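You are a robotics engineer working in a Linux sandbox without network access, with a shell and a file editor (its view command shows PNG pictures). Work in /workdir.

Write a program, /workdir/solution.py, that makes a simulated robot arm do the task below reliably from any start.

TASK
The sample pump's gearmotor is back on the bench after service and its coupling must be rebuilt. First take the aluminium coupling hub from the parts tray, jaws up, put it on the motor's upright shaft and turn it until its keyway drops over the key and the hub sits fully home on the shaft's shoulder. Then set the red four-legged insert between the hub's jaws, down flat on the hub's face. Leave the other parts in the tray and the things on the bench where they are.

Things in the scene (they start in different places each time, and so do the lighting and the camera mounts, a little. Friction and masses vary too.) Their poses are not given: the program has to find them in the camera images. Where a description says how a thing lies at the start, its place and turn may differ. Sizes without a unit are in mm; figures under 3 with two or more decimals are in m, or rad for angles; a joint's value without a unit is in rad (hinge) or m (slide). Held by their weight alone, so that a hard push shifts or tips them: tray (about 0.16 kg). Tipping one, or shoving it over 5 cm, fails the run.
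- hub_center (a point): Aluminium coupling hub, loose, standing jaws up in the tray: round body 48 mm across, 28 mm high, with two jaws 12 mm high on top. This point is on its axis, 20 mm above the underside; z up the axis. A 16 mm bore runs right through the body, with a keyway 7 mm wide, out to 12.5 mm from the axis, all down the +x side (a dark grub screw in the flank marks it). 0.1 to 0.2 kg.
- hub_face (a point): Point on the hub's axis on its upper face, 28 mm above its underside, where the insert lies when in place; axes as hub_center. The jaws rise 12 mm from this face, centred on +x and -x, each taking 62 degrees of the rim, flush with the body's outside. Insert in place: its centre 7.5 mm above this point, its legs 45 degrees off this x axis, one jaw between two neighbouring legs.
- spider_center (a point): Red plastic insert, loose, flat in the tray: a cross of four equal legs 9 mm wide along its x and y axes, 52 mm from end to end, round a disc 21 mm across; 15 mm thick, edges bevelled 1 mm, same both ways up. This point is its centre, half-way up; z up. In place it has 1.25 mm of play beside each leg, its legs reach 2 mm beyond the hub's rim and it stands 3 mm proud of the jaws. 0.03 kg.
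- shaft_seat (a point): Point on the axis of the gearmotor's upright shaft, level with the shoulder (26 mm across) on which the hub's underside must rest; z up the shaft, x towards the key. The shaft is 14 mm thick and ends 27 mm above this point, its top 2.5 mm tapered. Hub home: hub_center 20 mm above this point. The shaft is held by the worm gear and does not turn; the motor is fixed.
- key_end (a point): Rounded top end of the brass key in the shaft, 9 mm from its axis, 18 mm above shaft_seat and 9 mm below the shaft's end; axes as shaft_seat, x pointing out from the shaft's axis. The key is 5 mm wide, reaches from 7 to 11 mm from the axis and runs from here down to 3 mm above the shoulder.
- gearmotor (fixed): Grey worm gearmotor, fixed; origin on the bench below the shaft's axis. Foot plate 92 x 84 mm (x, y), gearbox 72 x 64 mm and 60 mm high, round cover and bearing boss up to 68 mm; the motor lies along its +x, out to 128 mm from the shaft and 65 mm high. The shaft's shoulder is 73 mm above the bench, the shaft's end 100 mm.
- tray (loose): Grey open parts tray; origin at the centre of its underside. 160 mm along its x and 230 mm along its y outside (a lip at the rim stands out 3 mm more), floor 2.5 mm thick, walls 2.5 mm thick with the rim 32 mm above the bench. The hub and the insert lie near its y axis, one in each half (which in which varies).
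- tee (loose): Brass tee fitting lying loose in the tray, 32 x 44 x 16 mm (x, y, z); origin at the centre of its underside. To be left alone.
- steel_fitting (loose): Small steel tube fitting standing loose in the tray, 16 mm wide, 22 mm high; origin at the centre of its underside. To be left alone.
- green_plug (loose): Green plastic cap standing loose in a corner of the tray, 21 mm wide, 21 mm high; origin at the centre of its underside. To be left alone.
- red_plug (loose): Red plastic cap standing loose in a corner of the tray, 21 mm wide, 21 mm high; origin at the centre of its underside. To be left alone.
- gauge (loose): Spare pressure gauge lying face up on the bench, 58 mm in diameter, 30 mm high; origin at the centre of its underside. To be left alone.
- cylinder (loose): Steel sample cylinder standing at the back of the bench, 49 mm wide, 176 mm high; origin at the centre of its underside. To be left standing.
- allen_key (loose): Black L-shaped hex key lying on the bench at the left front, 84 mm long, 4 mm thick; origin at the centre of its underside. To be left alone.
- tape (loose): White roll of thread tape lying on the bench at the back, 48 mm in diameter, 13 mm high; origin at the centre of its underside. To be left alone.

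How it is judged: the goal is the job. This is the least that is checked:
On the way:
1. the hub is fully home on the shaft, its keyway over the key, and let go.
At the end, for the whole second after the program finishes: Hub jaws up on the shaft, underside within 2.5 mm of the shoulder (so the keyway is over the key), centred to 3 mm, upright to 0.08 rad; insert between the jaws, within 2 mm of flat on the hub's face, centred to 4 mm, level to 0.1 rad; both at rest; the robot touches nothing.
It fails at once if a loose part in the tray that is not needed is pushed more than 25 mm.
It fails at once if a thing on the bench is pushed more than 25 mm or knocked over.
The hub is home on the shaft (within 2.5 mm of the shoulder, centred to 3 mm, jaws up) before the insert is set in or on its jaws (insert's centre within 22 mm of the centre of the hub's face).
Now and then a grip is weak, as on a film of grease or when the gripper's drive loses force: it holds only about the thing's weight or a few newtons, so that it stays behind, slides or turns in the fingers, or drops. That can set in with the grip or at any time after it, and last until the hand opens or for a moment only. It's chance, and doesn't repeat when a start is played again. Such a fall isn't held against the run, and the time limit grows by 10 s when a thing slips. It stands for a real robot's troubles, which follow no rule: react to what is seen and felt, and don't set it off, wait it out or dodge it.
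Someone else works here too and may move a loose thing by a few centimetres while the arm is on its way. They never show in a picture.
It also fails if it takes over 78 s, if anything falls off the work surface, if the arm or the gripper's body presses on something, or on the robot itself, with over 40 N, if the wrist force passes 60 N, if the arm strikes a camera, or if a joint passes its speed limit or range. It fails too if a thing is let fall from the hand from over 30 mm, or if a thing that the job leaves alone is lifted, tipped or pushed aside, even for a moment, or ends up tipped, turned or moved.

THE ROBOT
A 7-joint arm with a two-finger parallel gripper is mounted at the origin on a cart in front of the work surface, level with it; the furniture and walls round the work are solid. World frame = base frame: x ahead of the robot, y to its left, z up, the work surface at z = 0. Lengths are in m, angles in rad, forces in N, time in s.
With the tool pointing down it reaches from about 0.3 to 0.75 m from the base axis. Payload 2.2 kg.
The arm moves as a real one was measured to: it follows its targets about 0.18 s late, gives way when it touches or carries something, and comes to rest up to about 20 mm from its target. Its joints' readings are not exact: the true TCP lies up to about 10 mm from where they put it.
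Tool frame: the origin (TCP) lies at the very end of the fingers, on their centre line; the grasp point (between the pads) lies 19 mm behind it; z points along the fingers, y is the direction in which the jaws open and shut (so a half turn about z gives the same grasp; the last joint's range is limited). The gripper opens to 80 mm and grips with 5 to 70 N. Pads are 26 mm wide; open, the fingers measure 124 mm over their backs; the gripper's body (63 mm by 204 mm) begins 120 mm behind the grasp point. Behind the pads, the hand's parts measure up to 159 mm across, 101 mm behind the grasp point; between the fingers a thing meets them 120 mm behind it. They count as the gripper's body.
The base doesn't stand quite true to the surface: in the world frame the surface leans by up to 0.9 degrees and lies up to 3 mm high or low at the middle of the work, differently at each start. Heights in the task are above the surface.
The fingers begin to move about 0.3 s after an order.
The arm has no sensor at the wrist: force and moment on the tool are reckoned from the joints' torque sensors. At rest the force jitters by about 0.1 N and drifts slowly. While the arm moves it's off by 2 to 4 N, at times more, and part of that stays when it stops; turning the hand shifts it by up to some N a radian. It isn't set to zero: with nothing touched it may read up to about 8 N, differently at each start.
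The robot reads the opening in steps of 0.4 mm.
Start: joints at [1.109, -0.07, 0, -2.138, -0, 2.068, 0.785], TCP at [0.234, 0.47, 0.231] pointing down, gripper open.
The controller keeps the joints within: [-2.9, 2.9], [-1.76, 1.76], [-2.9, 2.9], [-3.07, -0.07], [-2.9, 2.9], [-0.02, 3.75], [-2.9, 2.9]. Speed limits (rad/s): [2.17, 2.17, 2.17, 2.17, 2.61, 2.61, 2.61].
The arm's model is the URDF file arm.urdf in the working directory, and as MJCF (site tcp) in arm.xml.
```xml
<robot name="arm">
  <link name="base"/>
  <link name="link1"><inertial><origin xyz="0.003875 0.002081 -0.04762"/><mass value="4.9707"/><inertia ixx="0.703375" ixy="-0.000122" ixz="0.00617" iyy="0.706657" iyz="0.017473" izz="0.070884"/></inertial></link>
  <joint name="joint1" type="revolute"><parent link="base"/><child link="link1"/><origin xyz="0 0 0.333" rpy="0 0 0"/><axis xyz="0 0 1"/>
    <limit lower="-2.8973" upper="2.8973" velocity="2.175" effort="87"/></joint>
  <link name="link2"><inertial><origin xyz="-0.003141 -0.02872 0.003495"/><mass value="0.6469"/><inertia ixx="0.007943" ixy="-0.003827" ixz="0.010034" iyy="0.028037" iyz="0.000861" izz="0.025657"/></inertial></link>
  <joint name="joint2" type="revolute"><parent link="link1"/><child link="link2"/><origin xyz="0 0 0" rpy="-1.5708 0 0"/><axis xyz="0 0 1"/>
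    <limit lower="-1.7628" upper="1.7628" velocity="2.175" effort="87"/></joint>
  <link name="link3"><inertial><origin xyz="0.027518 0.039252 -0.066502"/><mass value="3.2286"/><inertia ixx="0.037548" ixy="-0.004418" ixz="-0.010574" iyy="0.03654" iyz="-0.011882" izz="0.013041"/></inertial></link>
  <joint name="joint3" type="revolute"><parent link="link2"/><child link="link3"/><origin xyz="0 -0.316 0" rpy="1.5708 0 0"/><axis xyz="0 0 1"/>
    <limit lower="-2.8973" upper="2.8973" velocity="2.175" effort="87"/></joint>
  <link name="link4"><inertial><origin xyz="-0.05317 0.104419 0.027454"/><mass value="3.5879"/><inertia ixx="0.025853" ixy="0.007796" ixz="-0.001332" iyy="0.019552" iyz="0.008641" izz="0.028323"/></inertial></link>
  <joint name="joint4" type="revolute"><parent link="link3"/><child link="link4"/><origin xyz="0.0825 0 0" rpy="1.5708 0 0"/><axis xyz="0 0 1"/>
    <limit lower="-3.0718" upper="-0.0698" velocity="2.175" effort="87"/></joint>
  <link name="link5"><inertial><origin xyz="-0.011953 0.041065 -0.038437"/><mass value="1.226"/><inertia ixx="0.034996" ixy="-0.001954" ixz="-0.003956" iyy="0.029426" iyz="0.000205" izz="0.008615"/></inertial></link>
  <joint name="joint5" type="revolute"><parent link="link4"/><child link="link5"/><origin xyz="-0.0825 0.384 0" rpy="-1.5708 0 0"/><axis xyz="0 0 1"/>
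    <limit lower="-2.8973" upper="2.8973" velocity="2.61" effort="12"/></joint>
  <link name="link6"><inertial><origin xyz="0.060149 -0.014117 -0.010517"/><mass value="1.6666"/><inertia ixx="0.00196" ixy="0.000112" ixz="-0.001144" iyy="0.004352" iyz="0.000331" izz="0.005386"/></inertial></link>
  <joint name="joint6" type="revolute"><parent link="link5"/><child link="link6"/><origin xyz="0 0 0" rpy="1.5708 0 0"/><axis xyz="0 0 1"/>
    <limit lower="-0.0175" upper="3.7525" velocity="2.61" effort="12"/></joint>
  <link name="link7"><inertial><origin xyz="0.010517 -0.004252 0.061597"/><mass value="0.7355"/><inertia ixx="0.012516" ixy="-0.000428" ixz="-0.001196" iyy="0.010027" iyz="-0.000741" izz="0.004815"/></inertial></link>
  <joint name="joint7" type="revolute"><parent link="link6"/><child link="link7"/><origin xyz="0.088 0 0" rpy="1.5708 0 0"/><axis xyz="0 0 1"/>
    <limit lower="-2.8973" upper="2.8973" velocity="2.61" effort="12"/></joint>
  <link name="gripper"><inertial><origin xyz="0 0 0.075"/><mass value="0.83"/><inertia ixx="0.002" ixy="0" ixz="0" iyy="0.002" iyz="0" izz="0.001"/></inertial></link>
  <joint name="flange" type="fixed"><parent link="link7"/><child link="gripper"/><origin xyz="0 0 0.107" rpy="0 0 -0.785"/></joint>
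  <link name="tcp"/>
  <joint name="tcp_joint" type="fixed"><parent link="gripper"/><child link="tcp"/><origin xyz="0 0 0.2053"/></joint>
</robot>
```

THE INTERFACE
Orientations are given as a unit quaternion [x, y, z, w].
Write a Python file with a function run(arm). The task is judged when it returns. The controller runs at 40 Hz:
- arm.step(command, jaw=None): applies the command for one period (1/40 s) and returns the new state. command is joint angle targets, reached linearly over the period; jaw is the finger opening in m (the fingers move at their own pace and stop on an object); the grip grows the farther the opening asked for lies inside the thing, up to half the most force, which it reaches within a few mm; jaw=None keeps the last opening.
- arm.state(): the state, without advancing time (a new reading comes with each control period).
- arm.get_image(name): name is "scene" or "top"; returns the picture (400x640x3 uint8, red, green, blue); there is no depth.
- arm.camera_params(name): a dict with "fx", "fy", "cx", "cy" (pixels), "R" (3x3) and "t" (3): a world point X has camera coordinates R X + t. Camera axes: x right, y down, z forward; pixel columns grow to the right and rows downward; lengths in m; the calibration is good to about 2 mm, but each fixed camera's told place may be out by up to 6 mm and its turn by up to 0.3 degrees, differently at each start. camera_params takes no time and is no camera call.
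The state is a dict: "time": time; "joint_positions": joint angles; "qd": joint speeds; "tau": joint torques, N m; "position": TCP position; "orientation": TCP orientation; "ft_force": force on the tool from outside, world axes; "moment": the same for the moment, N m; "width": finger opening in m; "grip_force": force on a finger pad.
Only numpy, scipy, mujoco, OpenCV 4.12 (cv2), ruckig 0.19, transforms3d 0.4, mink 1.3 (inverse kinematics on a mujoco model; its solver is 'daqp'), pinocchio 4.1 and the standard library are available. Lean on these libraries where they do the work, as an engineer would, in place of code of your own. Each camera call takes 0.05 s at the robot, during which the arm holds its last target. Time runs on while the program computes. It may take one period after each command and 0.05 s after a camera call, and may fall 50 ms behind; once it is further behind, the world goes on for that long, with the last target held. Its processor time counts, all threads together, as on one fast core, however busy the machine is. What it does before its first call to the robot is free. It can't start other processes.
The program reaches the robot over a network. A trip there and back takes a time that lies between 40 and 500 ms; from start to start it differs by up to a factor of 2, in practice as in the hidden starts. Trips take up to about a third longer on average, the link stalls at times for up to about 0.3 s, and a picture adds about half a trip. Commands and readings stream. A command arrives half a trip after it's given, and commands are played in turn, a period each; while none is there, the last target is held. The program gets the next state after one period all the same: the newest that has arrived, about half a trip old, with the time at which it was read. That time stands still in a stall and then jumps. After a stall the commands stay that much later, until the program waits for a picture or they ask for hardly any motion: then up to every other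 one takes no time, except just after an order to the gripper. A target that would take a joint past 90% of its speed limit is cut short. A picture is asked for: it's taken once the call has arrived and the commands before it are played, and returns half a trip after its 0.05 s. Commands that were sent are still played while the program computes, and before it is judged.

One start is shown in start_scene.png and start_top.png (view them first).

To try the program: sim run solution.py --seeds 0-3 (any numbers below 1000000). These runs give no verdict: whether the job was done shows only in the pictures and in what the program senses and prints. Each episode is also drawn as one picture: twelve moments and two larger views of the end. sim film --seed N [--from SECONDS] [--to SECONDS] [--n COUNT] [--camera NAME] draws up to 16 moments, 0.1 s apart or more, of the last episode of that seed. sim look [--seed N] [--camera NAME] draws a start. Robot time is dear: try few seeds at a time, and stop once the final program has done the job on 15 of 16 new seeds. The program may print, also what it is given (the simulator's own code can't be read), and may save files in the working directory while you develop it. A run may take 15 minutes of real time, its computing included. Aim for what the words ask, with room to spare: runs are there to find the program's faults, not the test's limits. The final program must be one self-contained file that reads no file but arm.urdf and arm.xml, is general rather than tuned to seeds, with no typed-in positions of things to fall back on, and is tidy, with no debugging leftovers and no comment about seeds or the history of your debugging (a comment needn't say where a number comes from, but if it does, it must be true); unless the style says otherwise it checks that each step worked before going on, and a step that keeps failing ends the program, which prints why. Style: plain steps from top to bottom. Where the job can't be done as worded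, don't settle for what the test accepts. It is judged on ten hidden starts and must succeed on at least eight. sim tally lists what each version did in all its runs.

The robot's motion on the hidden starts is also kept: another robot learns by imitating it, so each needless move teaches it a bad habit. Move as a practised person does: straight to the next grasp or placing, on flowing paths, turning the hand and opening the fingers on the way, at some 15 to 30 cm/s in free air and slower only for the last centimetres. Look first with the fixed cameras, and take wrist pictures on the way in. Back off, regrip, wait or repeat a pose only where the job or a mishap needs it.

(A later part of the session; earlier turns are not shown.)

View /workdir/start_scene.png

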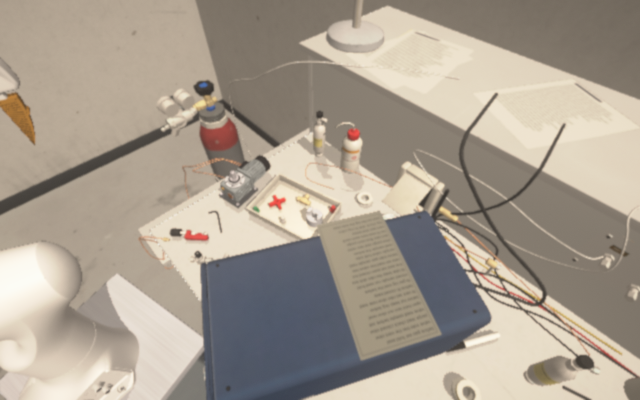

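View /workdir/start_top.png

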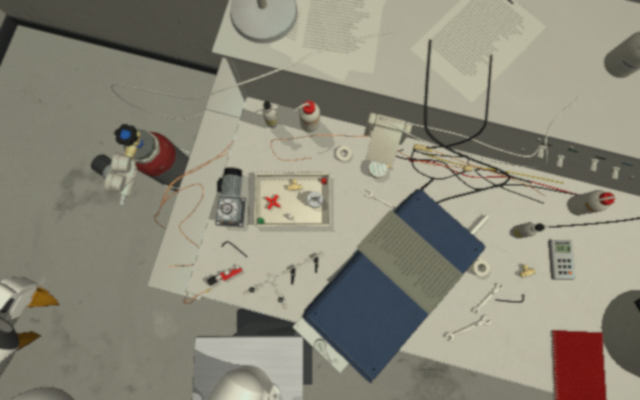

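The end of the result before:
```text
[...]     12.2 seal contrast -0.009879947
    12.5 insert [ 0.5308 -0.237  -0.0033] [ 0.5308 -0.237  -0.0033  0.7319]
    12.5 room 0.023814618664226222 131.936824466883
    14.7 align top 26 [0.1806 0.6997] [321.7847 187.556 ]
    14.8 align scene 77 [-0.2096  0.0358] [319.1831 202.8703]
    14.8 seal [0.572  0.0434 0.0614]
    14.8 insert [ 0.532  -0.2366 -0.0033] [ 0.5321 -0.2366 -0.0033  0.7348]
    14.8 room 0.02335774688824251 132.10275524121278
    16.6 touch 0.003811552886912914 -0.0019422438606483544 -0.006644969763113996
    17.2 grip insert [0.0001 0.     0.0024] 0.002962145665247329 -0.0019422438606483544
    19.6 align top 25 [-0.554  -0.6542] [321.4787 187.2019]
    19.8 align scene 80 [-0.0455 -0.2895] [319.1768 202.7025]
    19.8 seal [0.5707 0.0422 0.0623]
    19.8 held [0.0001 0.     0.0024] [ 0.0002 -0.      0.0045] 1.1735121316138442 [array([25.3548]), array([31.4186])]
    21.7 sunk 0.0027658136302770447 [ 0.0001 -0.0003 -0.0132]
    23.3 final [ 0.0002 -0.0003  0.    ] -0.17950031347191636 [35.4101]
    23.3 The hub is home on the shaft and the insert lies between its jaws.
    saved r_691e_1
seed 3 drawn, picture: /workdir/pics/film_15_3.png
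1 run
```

```bash
cd /workdir/dev && python - <<'E'
import pickle,numpy as np
np.set_printoptions(precision=1,suppress=True,linewidth=200)
for f,spans in (('r_0e09_1',[(5.9,13.4,4),(26.8,28.7,2)]),('r_691e_1',[(16.2,18,2)])):
  d=pickle.load(open(f'../data/{f}.pkl','rb'))
  for a,b,k in spans:
    L=[l for l in d['log'] if a<l['time']<b]
    for l in L[::k]: print(round(l['time'],2),1e3*l['position'],1e3*l['pose'][:3],round(np.degrees(l['pose'][3])),l['ft_force'],round(1e3*l['jaw']),round(1e3*l['width'],1),round(l['grip_force'],1))
    print()
E
```

View /workdir/pics/film_14_6.png

```text
5.91 [486.3 -85.1  11.3] [484.8 -82.2  13. ] 24 [-0.1  3.6  1.4] 36 67.9 0.0
6.01 [486.3 -85.1  11.3] [484.8 -82.2  13. ] 24 [-0.5  3.8  0.6] 36 67.9 0.0
6.11 [486.4 -85.1  11.3] [484.8 -82.2  13. ] 24 [-0.5  4.   0.8] 36 63.4 0.0
6.21 [486.4 -85.2  11.3] [484.8 -82.2  13. ] 24 [-0.3  4.   0.9] 36 53.9 0.0
6.31 [486.3 -85.3  11.4] [484.8 -82.2  13. ] 24 [-0.1  4.2  0.4] 36 45.1 35.0
6.41 [486.3 -85.3  11.3] [484.8 -82.2  13.6] 24 [-0.4  4.2  0.4] 36 45.1 35.0
6.51 [486.6 -85.3  11.9] [484.8 -82.2  17.7] 24 [-0.5  4.4 -1.3] 36 45.1 35.0
6.61 [486.8 -85.5  15.7] [484.8 -82.2  28.2] 24 [ 0.   4.  -2.3] 36 45.1 35.0
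6.71 [486.8 -85.8  25.7] [484.8 -82.2  45.3] 24 [ 0.3  3.6 -2.7] 36 45.1 35.0
6.81 [486.7 -86.2  42.9] [484.8 -82.2  66.5] 24 [ 0.5  4.8 -1.7] 36 45.1 35.0
6.91 [486.7 -86.8  65.1] [485.3 -82.   88.3] 24 [-0.5  3.5 -1.1] 36 45.1 35.0
7.01 [487.  -87.5  88.2] [488.8 -80.3 107.3] 26 [-1.8  4.   0.7] 36 45.1 35.0
7.11 [489.3 -86.9 108.4] [497.8 -76.1 120.6] 30 [-3.   2.4  0.9] 36 45.1 35.0
7.21 [496.9 -83.6 122.5] [512.7 -69.  127.5] 36 [-2.   1.6  1.3] 36 45.1 35.0
7.31 [510.9 -76.9 129.6] [532.8 -59.6 130.1] 45 [-2.1  4.1  2. ] 36 44.4 35.6
7.41 [531.3 -67.4 131.2] [551.1 -50.9 131.4] 52 [-1.2  3.2  0.6] 36 46.1 6.8
7.51 [552.8 -57.3 130.8] [558.2 -47.6 131.9] 55 [ 0.6  5.5 -0.3] 36 43.3 35.0
7.61 [562.9 -52.5 130.6] [554.3 -48.6 131.3] 54 [ 0.7  5.9 -0.3] 36 43.3 35.0
7.71 [562.7 -53.6 130.5] [554.3 -48.6 131.3] 54 [0.2 5.7 0.8] 36 43.3 35.0
7.81 [558.9 -55.6 129.9] [553.4 -49.1 131.3] 53 [-0.5  5.5 -0.7] 36 43.3 35.0
7.91 [553.9 -57.6 130. ] [548.7 -51.3 131.3] 51 [-1.   5.6 -0.6] 36 43.3 35.0
8.01 [548.3 -60.1 131.2] [538.4 -56.2 131.3] 47 [-0.2  5.3 -0.1] 36 43.3 35.0
8.11 [539.5 -63.5 132.6] [524.2 -63.  131.3] 41 [-0.4  4.9  0.7] 36 43.3 35.0
8.21 [526.5 -69.4 133.1] [509.2 -70.2 131.3] 34 [-0.1  4.8  0.2] 36 43.3 35.0
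8.31 [511.2 -77.1 132.6] [496.2 -76.4 131.3] 29 [ 0.   4.6 -1.8] 36 43.3 35.0
8.41 [496.8 -84.5 131.5] [488.1 -80.2 131.3] 26 [-0.8  3.8 -0.4] 36 43.3 35.0
8.51 [486.9 -89.1 130.7] [485.2 -81.6 131.3] 24 [-1.1  3.4 -0.1] 36 43.3 35.0
8.61 [483.4 -90.  130.3] [484.9 -81.7 131.3] 24 [-1.   4.   0.3] 36 43.3 35.0
8.71 [483.5 -88.9 130.3] [484.9 -81.7 130.7] 24 [-0.5  4.6  0.5] 36 43.3 35.0
8.81 [484.9 -87.7 130.7] [484.9 -81.7 126.7] 24 [-0.7  4.4  0.8] 36 43.3 35.0
8.91 [486.  -87.3 128.4] [484.9 -81.7 118.2] 24 [-1.   3.8  1.6] 36 43.3 35.0
9.01 [486.9 -87.3 120.5] [484.9 -81.7 108.2] 24 [0.1 5.3 1.2] 36 43.3 35.0
9.11 [486.5 -87.5 109.2] [484.9 -81.7  98.2] 24 [ 0.6  3.8 -1.3] 36 43.3 35.0
9.21 [485.9 -87.5  98.2] [484.9 -81.7  88.3] 24 [-0.5  2.1 -1.9] 36 43.3 35.0
9.31 [485.5 -87.2  88. ] [484.9 -81.7  78.3] 24 [ 0.6  1.6 -0.4] 36 43.3 35.0
9.41 [485.6 -87.   78.3] [484.9 -81.7  68.3] 24 [ 0.9  1.5 -1.3] 36 43.3 35.0
9.51 [485.8 -86.7  68.7] [484.9 -81.7  58.3] 24 [ 0.1  1.6 -0.6] 36 43.3 35.0
9.61 [486.  -86.5  58.8] [484.9 -81.7  48.3] 24 [0.6 2.7 0.8] 36 43.3 35.0
9.71 [486.  -86.2  48.8] [484.9 -81.7  38.3] 24 [-0.1  3.5 -0.1] 36 43.3 35.0
9.81 [486.  -86.   38.7] [484.9 -81.7  28.3] 24 [-0.2  3.5 -0.4] 36 43.3 35.0
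9.91 [486.1 -85.7  28.6] [484.9 -81.7  19.1] 24 [-1.3  4.2 -0.6] 36 43.3 35.0
10.01 [486.2 -85.5  19. ] [484.9 -81.7  13.8] 24 [-0.4  5.5 -1. ] 36 43.3 35.0
10.11 [487.6 -85.7  16.6] [485.1 -81.9  17. ] 24 [-0.9  6.5  1.7] 60 43.3 35.0
10.21 [488.1 -85.8  16.7] [485.1 -81.9  17. ] 24 [-1.1  5.7  1. ] 60 43.3 35.0
10.31 [488.  -85.8  16.7] [485.1 -81.9  17. ] 24 [-1.   5.7  1.1] 60 43.3 35.0
10.41 [488.1 -85.8  16.7] [485.1 -81.9  17. ] 24 [-1.1  5.7  1.2] 60 43.6 29.5
10.51 [488.1 -85.8  16.7] [485.1 -81.9  17. ] 24 [-0.9  5.8  1.8] 60 50.3 0.0
10.61 [488.1 -85.8  16.7] [486.6 -82.2  18.2] 24 [-1.   5.8  1.7] 60 58.4 0.0
10.71 [487.9 -85.7  16.7] [486.6 -82.2  21.1] 24 [-1.4  5.4  1.9] 60 59.8 0.0
10.81 [487.3 -85.7  18.2] [486.6 -82.2  29.8] 24 [-1.2  5.4  0.4] 60 59.8 0.0
10.91 [487.7 -86.1  25.6] [486.6 -82.2  45.4] 24 [-1.9  3.8 -0.5] 60 59.8 0.0
11.01 [488.8 -86.6  40.9] [486.6 -82.2  65.5] 24 [-1.5  4.2 -0.7] 60 59.8 0.0
11.11 [489.2 -87.3  61.9] [486.6 -82.2  86.8] 24 [-1.   3.   0.5] 60 59.8 0.0
11.21 [488.9 -87.8  84.6] [486.6 -81.9 105.8] 24 [1.5 3.1 1. ] 60 59.8 0.0
11.31 [488.3 -88.2 104.9] [486.1 -79.1 119.6] 24 [-0.1  3.5  1.5] 60 59.8 0.0
11.41 [487.5 -87.1 119.5] [484.6 -70.7 127.6] 25 [-0.5  1.7  2.3] 60 59.8 0.0
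11.51 [486.3 -80.2 127.6] [482.  -55.4 132.1] 26 [0.1 2.2 1.9] 60 59.8 0.0
11.61 [484.4 -65.3 131.4] [478.3 -33.6 136.2] 28 [0.3 2.2 0.1] 60 59.8 0.0
11.71 [481.1 -43.2 134.1] [473.8  -7.6 141.1] 30 [0.3 2.6 1.9] 60 59.8 0.0
11.81 [477.  -16.5 138.6] [469.1  19.5 146.3] 32 [-1.1  2.8  1.3] 60 59.8 0.0
11.91 [472.7  11.1 144.4] [464.5  46.6 151.4] 35 [-1.8  3.9  1.1] 60 59.8 0.0
12.01 [468.4  38.  150.1] [459.8  73.8 156.5] 37 [-1.5  5.4  1.1] 60 59.8 0.0
12.11 [463.9  64.7 155.2] [455.1 100.9 161.6] 39 [-1.8  2.6  0.3] 60 59.8 0.0
12.21 [459.4  91.5 160.1] [450.5 128.  166.8] 41 [-1.8  3.8  0.3] 60 59.8 0.0
12.31 [455.4 118.6 165.3] [445.8 155.1 171.9] 43 [-1.7  4.1  1. ] 60 59.8 0.0
12.41 [451.1 145.7 170.8] [441.3 181.6 176.9] 46 [-1.8  4.4  1.9] 60 59.8 0.0
12.51 [446.9 172.7 176.1] [437.3 204.7 181.3] 47 [-0.3  4.   1.6] 60 59.8 0.0
12.61 [443.2 196.9 180.4] [434.4 221.5 184.4] 49 [0.7 4.3 0.9] 60 59.8 0.0
12.71 [440.5 215.  183.5] [432.7 231.5 186.3] 50 [-1.6  4.9 -0. ] 60 59.8 0.0
12.81 [438.7 225.8 185.2] [432.  235.3 187.1] 50 [-1.1  4.5 -0.3] 60 59.8 0.0
12.91 [438. 230. 186.] [431.9 235.9 187.2] 50 [-1.   5.8 -0.4] 60 59.8 0.0

26.81 [ 537.7 -182.5    9.9] [ 537.1 -177.6    9.1] 84 [-2.1  5.4  0.6] 68 67.6 0.0
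26.86 [ 537.6 -182.4    8.3] [ 537.1 -177.6    7.6] 84 [-3.1  5.9  1.4] 68 67.6 0.0
26.91 [ 537.5 -182.4    7.2] [ 537.1 -177.6    6.1] 84 [-3.2  6.2  1.9] 68 67.6 0.0
26.96 [ 537.5 -182.3    6.2] [ 537.1 -177.6    4.6] 84 [-3.   5.7  1.9] 68 67.6 0.0
27.01 [ 537.5 -182.3    5.2] [ 537.1 -177.6    3.1] 84 [-3.   5.6  2.1] 68 67.6 0.4
27.06 [ 537.7 -182.4    4.4] [ 537.1 -177.6    1.7] 84 [-4.2  5.4  6. ] 68 67.6 2.4
27.11 [ 537.8 -182.3    4.3] [ 537.3 -177.7    6. ] 84 [-4.9  5.3  6.6] 40 67.6 2.4
27.16 [ 537.8 -182.3    4.3] [ 537.3 -177.7    6.5] 84 [-4.6  5.4  6.4] 40 67.6 2.5
27.21 [ 537.9 -182.4    4.4] [ 537.3 -177.7    7.2] 84 [-5.   5.3  5.9] 40 67.6 2.3
27.26 [ 537.8 -182.4    5. ] [ 537.3 -177.7    7.8] 84 [-4.   5.6  3.2] 40 67.6 0.8
27.31 [ 537.7 -182.4    6. ] [ 537.3 -177.7    8. ] 84 [-2.8  5.   2.1] 40 67.6 0.0
27.36 [ 537.7 -182.4    6.9] [ 537.3 -177.7    8. ] 84 [-3.2  4.9  2.3] 40 67.6 0.0
27.41 [ 537.7 -182.4    7.4] [ 537.3 -177.7    8. ] 84 [-3.1  4.9  2.4] 40 67.6 0.0
27.46 [ 537.7 -182.4    7.4] [ 537.3 -177.7    8. ] 84 [-3.2  5.   1.6] 40 65.1 0.0
27.51 [ 537.7 -182.4    7.4] [ 537.3 -177.7    8. ] 84 [-2.6  4.9  1.8] 40 60.9 0.0
27.56 [ 537.7 -182.4    7.3] [ 537.3 -177.7    8. ] 84 [-3.   5.1  2. ] 40 56.0 0.0
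27.61 [ 537.6 -182.4    7.2] [ 537.3 -177.7    8. ] 84 [-2.8  5.2  2.2] 40 51.0 1.9
27.66 [ 537.6 -182.4    7.1] [ 537.3 -177.7    8. ] 84 [-2.8  5.1  3. ] 40 46.5 28.1
27.71 [ 537.6 -182.4    7.1] [ 537.3 -177.7    8. ] 84 [-3.1  5.1  3. ] 40 44.4 35.0
27.76 [ 537.6 -182.3    7.1] [ 537.3 -177.7    8. ] 84 [-3.1  5.1  3. ] 40 44.0 35.0
27.81 [ 537.6 -182.4    7.1] [ 537.3 -177.7    8. ] 84 [-3.2  5.1  3. ] 40 44.0 35.0
27.86 [ 537.6 -182.4    7.1] [ 537.3 -177.7    8. ] 84 [-3.2  5.2  3. ] 40 44.0 35.0
27.91 [ 537.6 -182.3    7. ] [ 537.2 -177.6    8.7] 84 [-3.1  5.1  3.1] 40 44.0 35.0
27.96 [ 537.6 -182.4    7. ] [ 537.2 -177.6    8.7] 84 [-3.2  5.1  3.1] 40 44.0 35.0
28.01 [ 537.6 -182.4    7.1] [ 537.2 -177.6    8.7] 84 [-3.1  5.2  3. ] 40 44.0 35.0
28.06 [ 537.6 -182.4    7.1] [ 537.2 -177.6    8.6] 84 [-3.1  5.1  3.1] 64 44.0 35.0
28.11 [ 537.6 -182.4    7.1] [ 537.2 -177.6    8.6] 84 [-3.2  5.1  3.1] 64 44.0 35.0
28.16 [ 537.6 -182.4    7. ] [ 537.2 -177.6    8.6] 84 [-3.2  5.1  3.1] 64 44.0 35.0
28.21 [ 537.6 -182.3    7.1] [ 537.2 -177.6    8.6] 84 [-3.2  5.1  3.1] 64 44.0 35.0
28.26 [ 537.6 -182.4    7.1] [ 537.2 -177.6    8.6] 84 [-3.1  5.1  3. ] 64 44.0 35.0
28.31 [ 537.6 -182.3    7. ] [ 537.2 -177.6    8.6] 84 [-3.1  5.2  3. ] 64 44.0 35.0
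28.36 [ 537.6 -182.4    7.1] [ 537.2 -177.6    8.6] 84 [-3.1  5.2  3.1] 64 44.0 35.0
28.41 [ 537.6 -182.4    7. ] [ 537.2 -177.6    8.6] 84 [-3.1  5.2  3. ] 64 45.4 23.1
28.46 [ 537.6 -182.4    7.1] [ 537.2 -177.6    8.6] 84 [-3.1  5.1  2.9] 64 49.3 7.4
28.51 [ 537.6 -182.4    7.1] [ 537.2 -177.6    8.6] 84 [-2.7  5.1  1.9] 64 53.5 0.0
28.56 [ 537.6 -182.4    7.1] [ 537.2 -177.6    8.6] 84 [-2.8  5.   2.1] 64 58.1 0.0
28.61 [ 537.6 -182.4    7.1] [ 537.2 -177.6    8.7] 84 [-3.   4.9  1.8] 68 62.0 0.0
28.66 [ 537.6 -182.3    7.1] [ 537.2 -177.6    9.2] 84 [-2.9  4.9  1.8] 68 63.4 0.0

16.23 [ 531.5 -241.7   15.6] [ 532.1 -236.6    6.9] 132 [ 0.1 -0.3  1.4] 72 72.2 0.0
16.27 [ 531.7 -241.6   10.5] [ 532.1 -236.6    5.2] 132 [ 0.2 -0.1  1.1] 72 72.2 0.0
16.32 [ 531.7 -241.6    6.1] [ 532.1 -236.6    3.7] 132 [ 0.8 -0.   0.1] 72 72.2 0.0
16.38 [ 531.7 -241.4    3.1] [ 532.1 -236.6    2.3] 132 [ 0.2 -0.8 -0. ] 72 72.2 0.0
16.43 [ 531.6 -241.4    1.5] [ 532.1 -236.6    0.8] 132 [ 0.1 -0.5  0.7] 72 72.2 0.0
16.48 [ 531.6 -241.4    0.5] [ 532.1 -236.6   -0.7] 132 [ 0.1 -0.5  1.3] 72 72.2 0.0
16.52 [ 531.6 -241.4   -0.4] [ 532.1 -236.6   -2.2] 132 [-0.1 -0.4  1.1] 72 72.2 0.0
16.57 [ 531.8 -241.4   -1.1] [ 532.1 -236.6   -3.7] 132 [-1.1  0.2  4.7] 72 72.2 2.4
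16.62 [ 531.9 -241.5   -1.2] [ 532.  -236.6    0.6] 132 [-2.2  0.6  5.6] 40 72.2 2.3
16.68 [ 531.9 -241.5   -1.2] [ 532.  -236.6    1.1] 132 [-2.3  0.4  5.1] 40 72.2 2.4
16.73 [ 531.9 -241.5   -1.2] [ 532.  -236.6    1.8] 132 [-2.2  0.3  5.3] 40 72.2 2.4
16.77 [ 532.  -241.5   -1. ] [ 532.  -236.6    2.4] 132 [-2.3  0.2  3.4] 40 72.2 1.7
16.82 [ 532.  -241.6   -0.3] [ 532.  -236.6    2.6] 132 [-0.6 -0.2 -0.1] 40 72.2 0.0
16.88 [ 532.  -241.5    0.5] [ 532.  -236.6    2.6] 132 [-0.7  0.1  0. ] 40 72.2 0.0
16.93 [ 531.9 -241.5    1.1] [ 532.  -236.6    2.6] 132 [-0.8  0.5  0.6] 40 72.2 0.0
16.98 [ 532.  -241.6    1.3] [ 532.  -236.6    2.6] 132 [-0.5  0.5  0.5] 40 71.1 0.0
17.02 [ 531.9 -241.6    1.3] [ 532.  -236.6    2.6] 132 [-0.5  0.4  0.4] 40 67.9 0.0
17.07 [ 531.9 -241.6    1.3] [ 532.  -236.6    2.6] 132 [-0.6  0.6  0.1] 40 63.4 0.0
17.12 [ 531.9 -241.6    1.3] [ 532.  -236.6    2.6] 132 [-0.3  0.5  0.8] 40 58.8 0.0
17.18 [ 531.9 -241.5    1.2] [ 532.  -236.6    2.6] 132 [-0.3  0.6  0.2] 40 53.9 0.0
17.23 [ 531.9 -241.5    1.3] [ 532.  -236.6    2.6] 132 [-0.1  1.1  1.1] 40 48.9 27.0
17.27 [ 531.9 -241.5    1.2] [ 532.  -236.6    2.6] 132 [-0.1  0.8  0.9] 40 48.6 35.0
17.32 [ 531.9 -241.5    1.3] [ 532.  -236.6    3.1] 132 [-0.1  0.8  0.9] 40 48.6 35.0
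17.38 [ 531.9 -241.5    1.3] [ 532.  -236.6    4.5] 132 [-0.2  0.9  0.9] 40 48.6 35.0
17.43 [ 531.9 -241.6    1.3] [ 532.  -236.6    7.2] 132 [-0.3  0.9  1. ] 40 48.6 35.0
17.48 [ 532.  -241.5    1.4] [ 532.  -236.6   11.6] 132 [-0.2  0.8 -0.2] 40 48.6 35.0
17.52 [ 532.  -241.6    2.2] [ 532.  -236.6   17.7] 132 [-0.2  0.9 -1.1] 40 48.6 35.0
17.57 [ 532.  -241.6    4.4] [ 532.  -236.6   25.6] 132 [ 0.1  1.1 -1.3] 40 48.6 35.0
17.62 [ 531.9 -241.7    8.4] [ 532.  -236.6   35. ] 132 [ 0.3  0.6 -1.3] 40 48.6 35.0
17.68 [ 531.9 -241.8   14.5] [ 532.  -236.6   45.5] 132 [ 0.5  0.5 -1.1] 40 48.6 35.0
17.73 [ 531.9 -242.    22.7] [ 532.  -236.6   56.7] 132 [ 1.3  1.  -0.9] 40 48.6 35.0
17.77 [ 531.7 -242.1   32.7] [ 532.  -236.6   68.1] 132 [ 0.9  0.7 -2.2] 40 48.6 35.0
17.82 [ 531.6 -242.4   44.1] [ 532.  -236.3   79.4] 132 [ 1.4  1.5 -1.2] 40 48.6 35.0
17.88 [ 531.6 -242.6   56.2] [ 532.2 -235.4   90. ] 132 [ 1.2  2.  -0.9] 40 48.6 35.0
17.93 [ 531.6 -242.9   68.6] [ 532.5 -233.5   99.6] 131 [1.5 0.9 0.9] 40 48.6 35.0
17.98 [ 531.6 -243.    80.6] [ 533.  -230.   107.8] 131 [0.6 0.  0.6] 40 48.6 35.0
```

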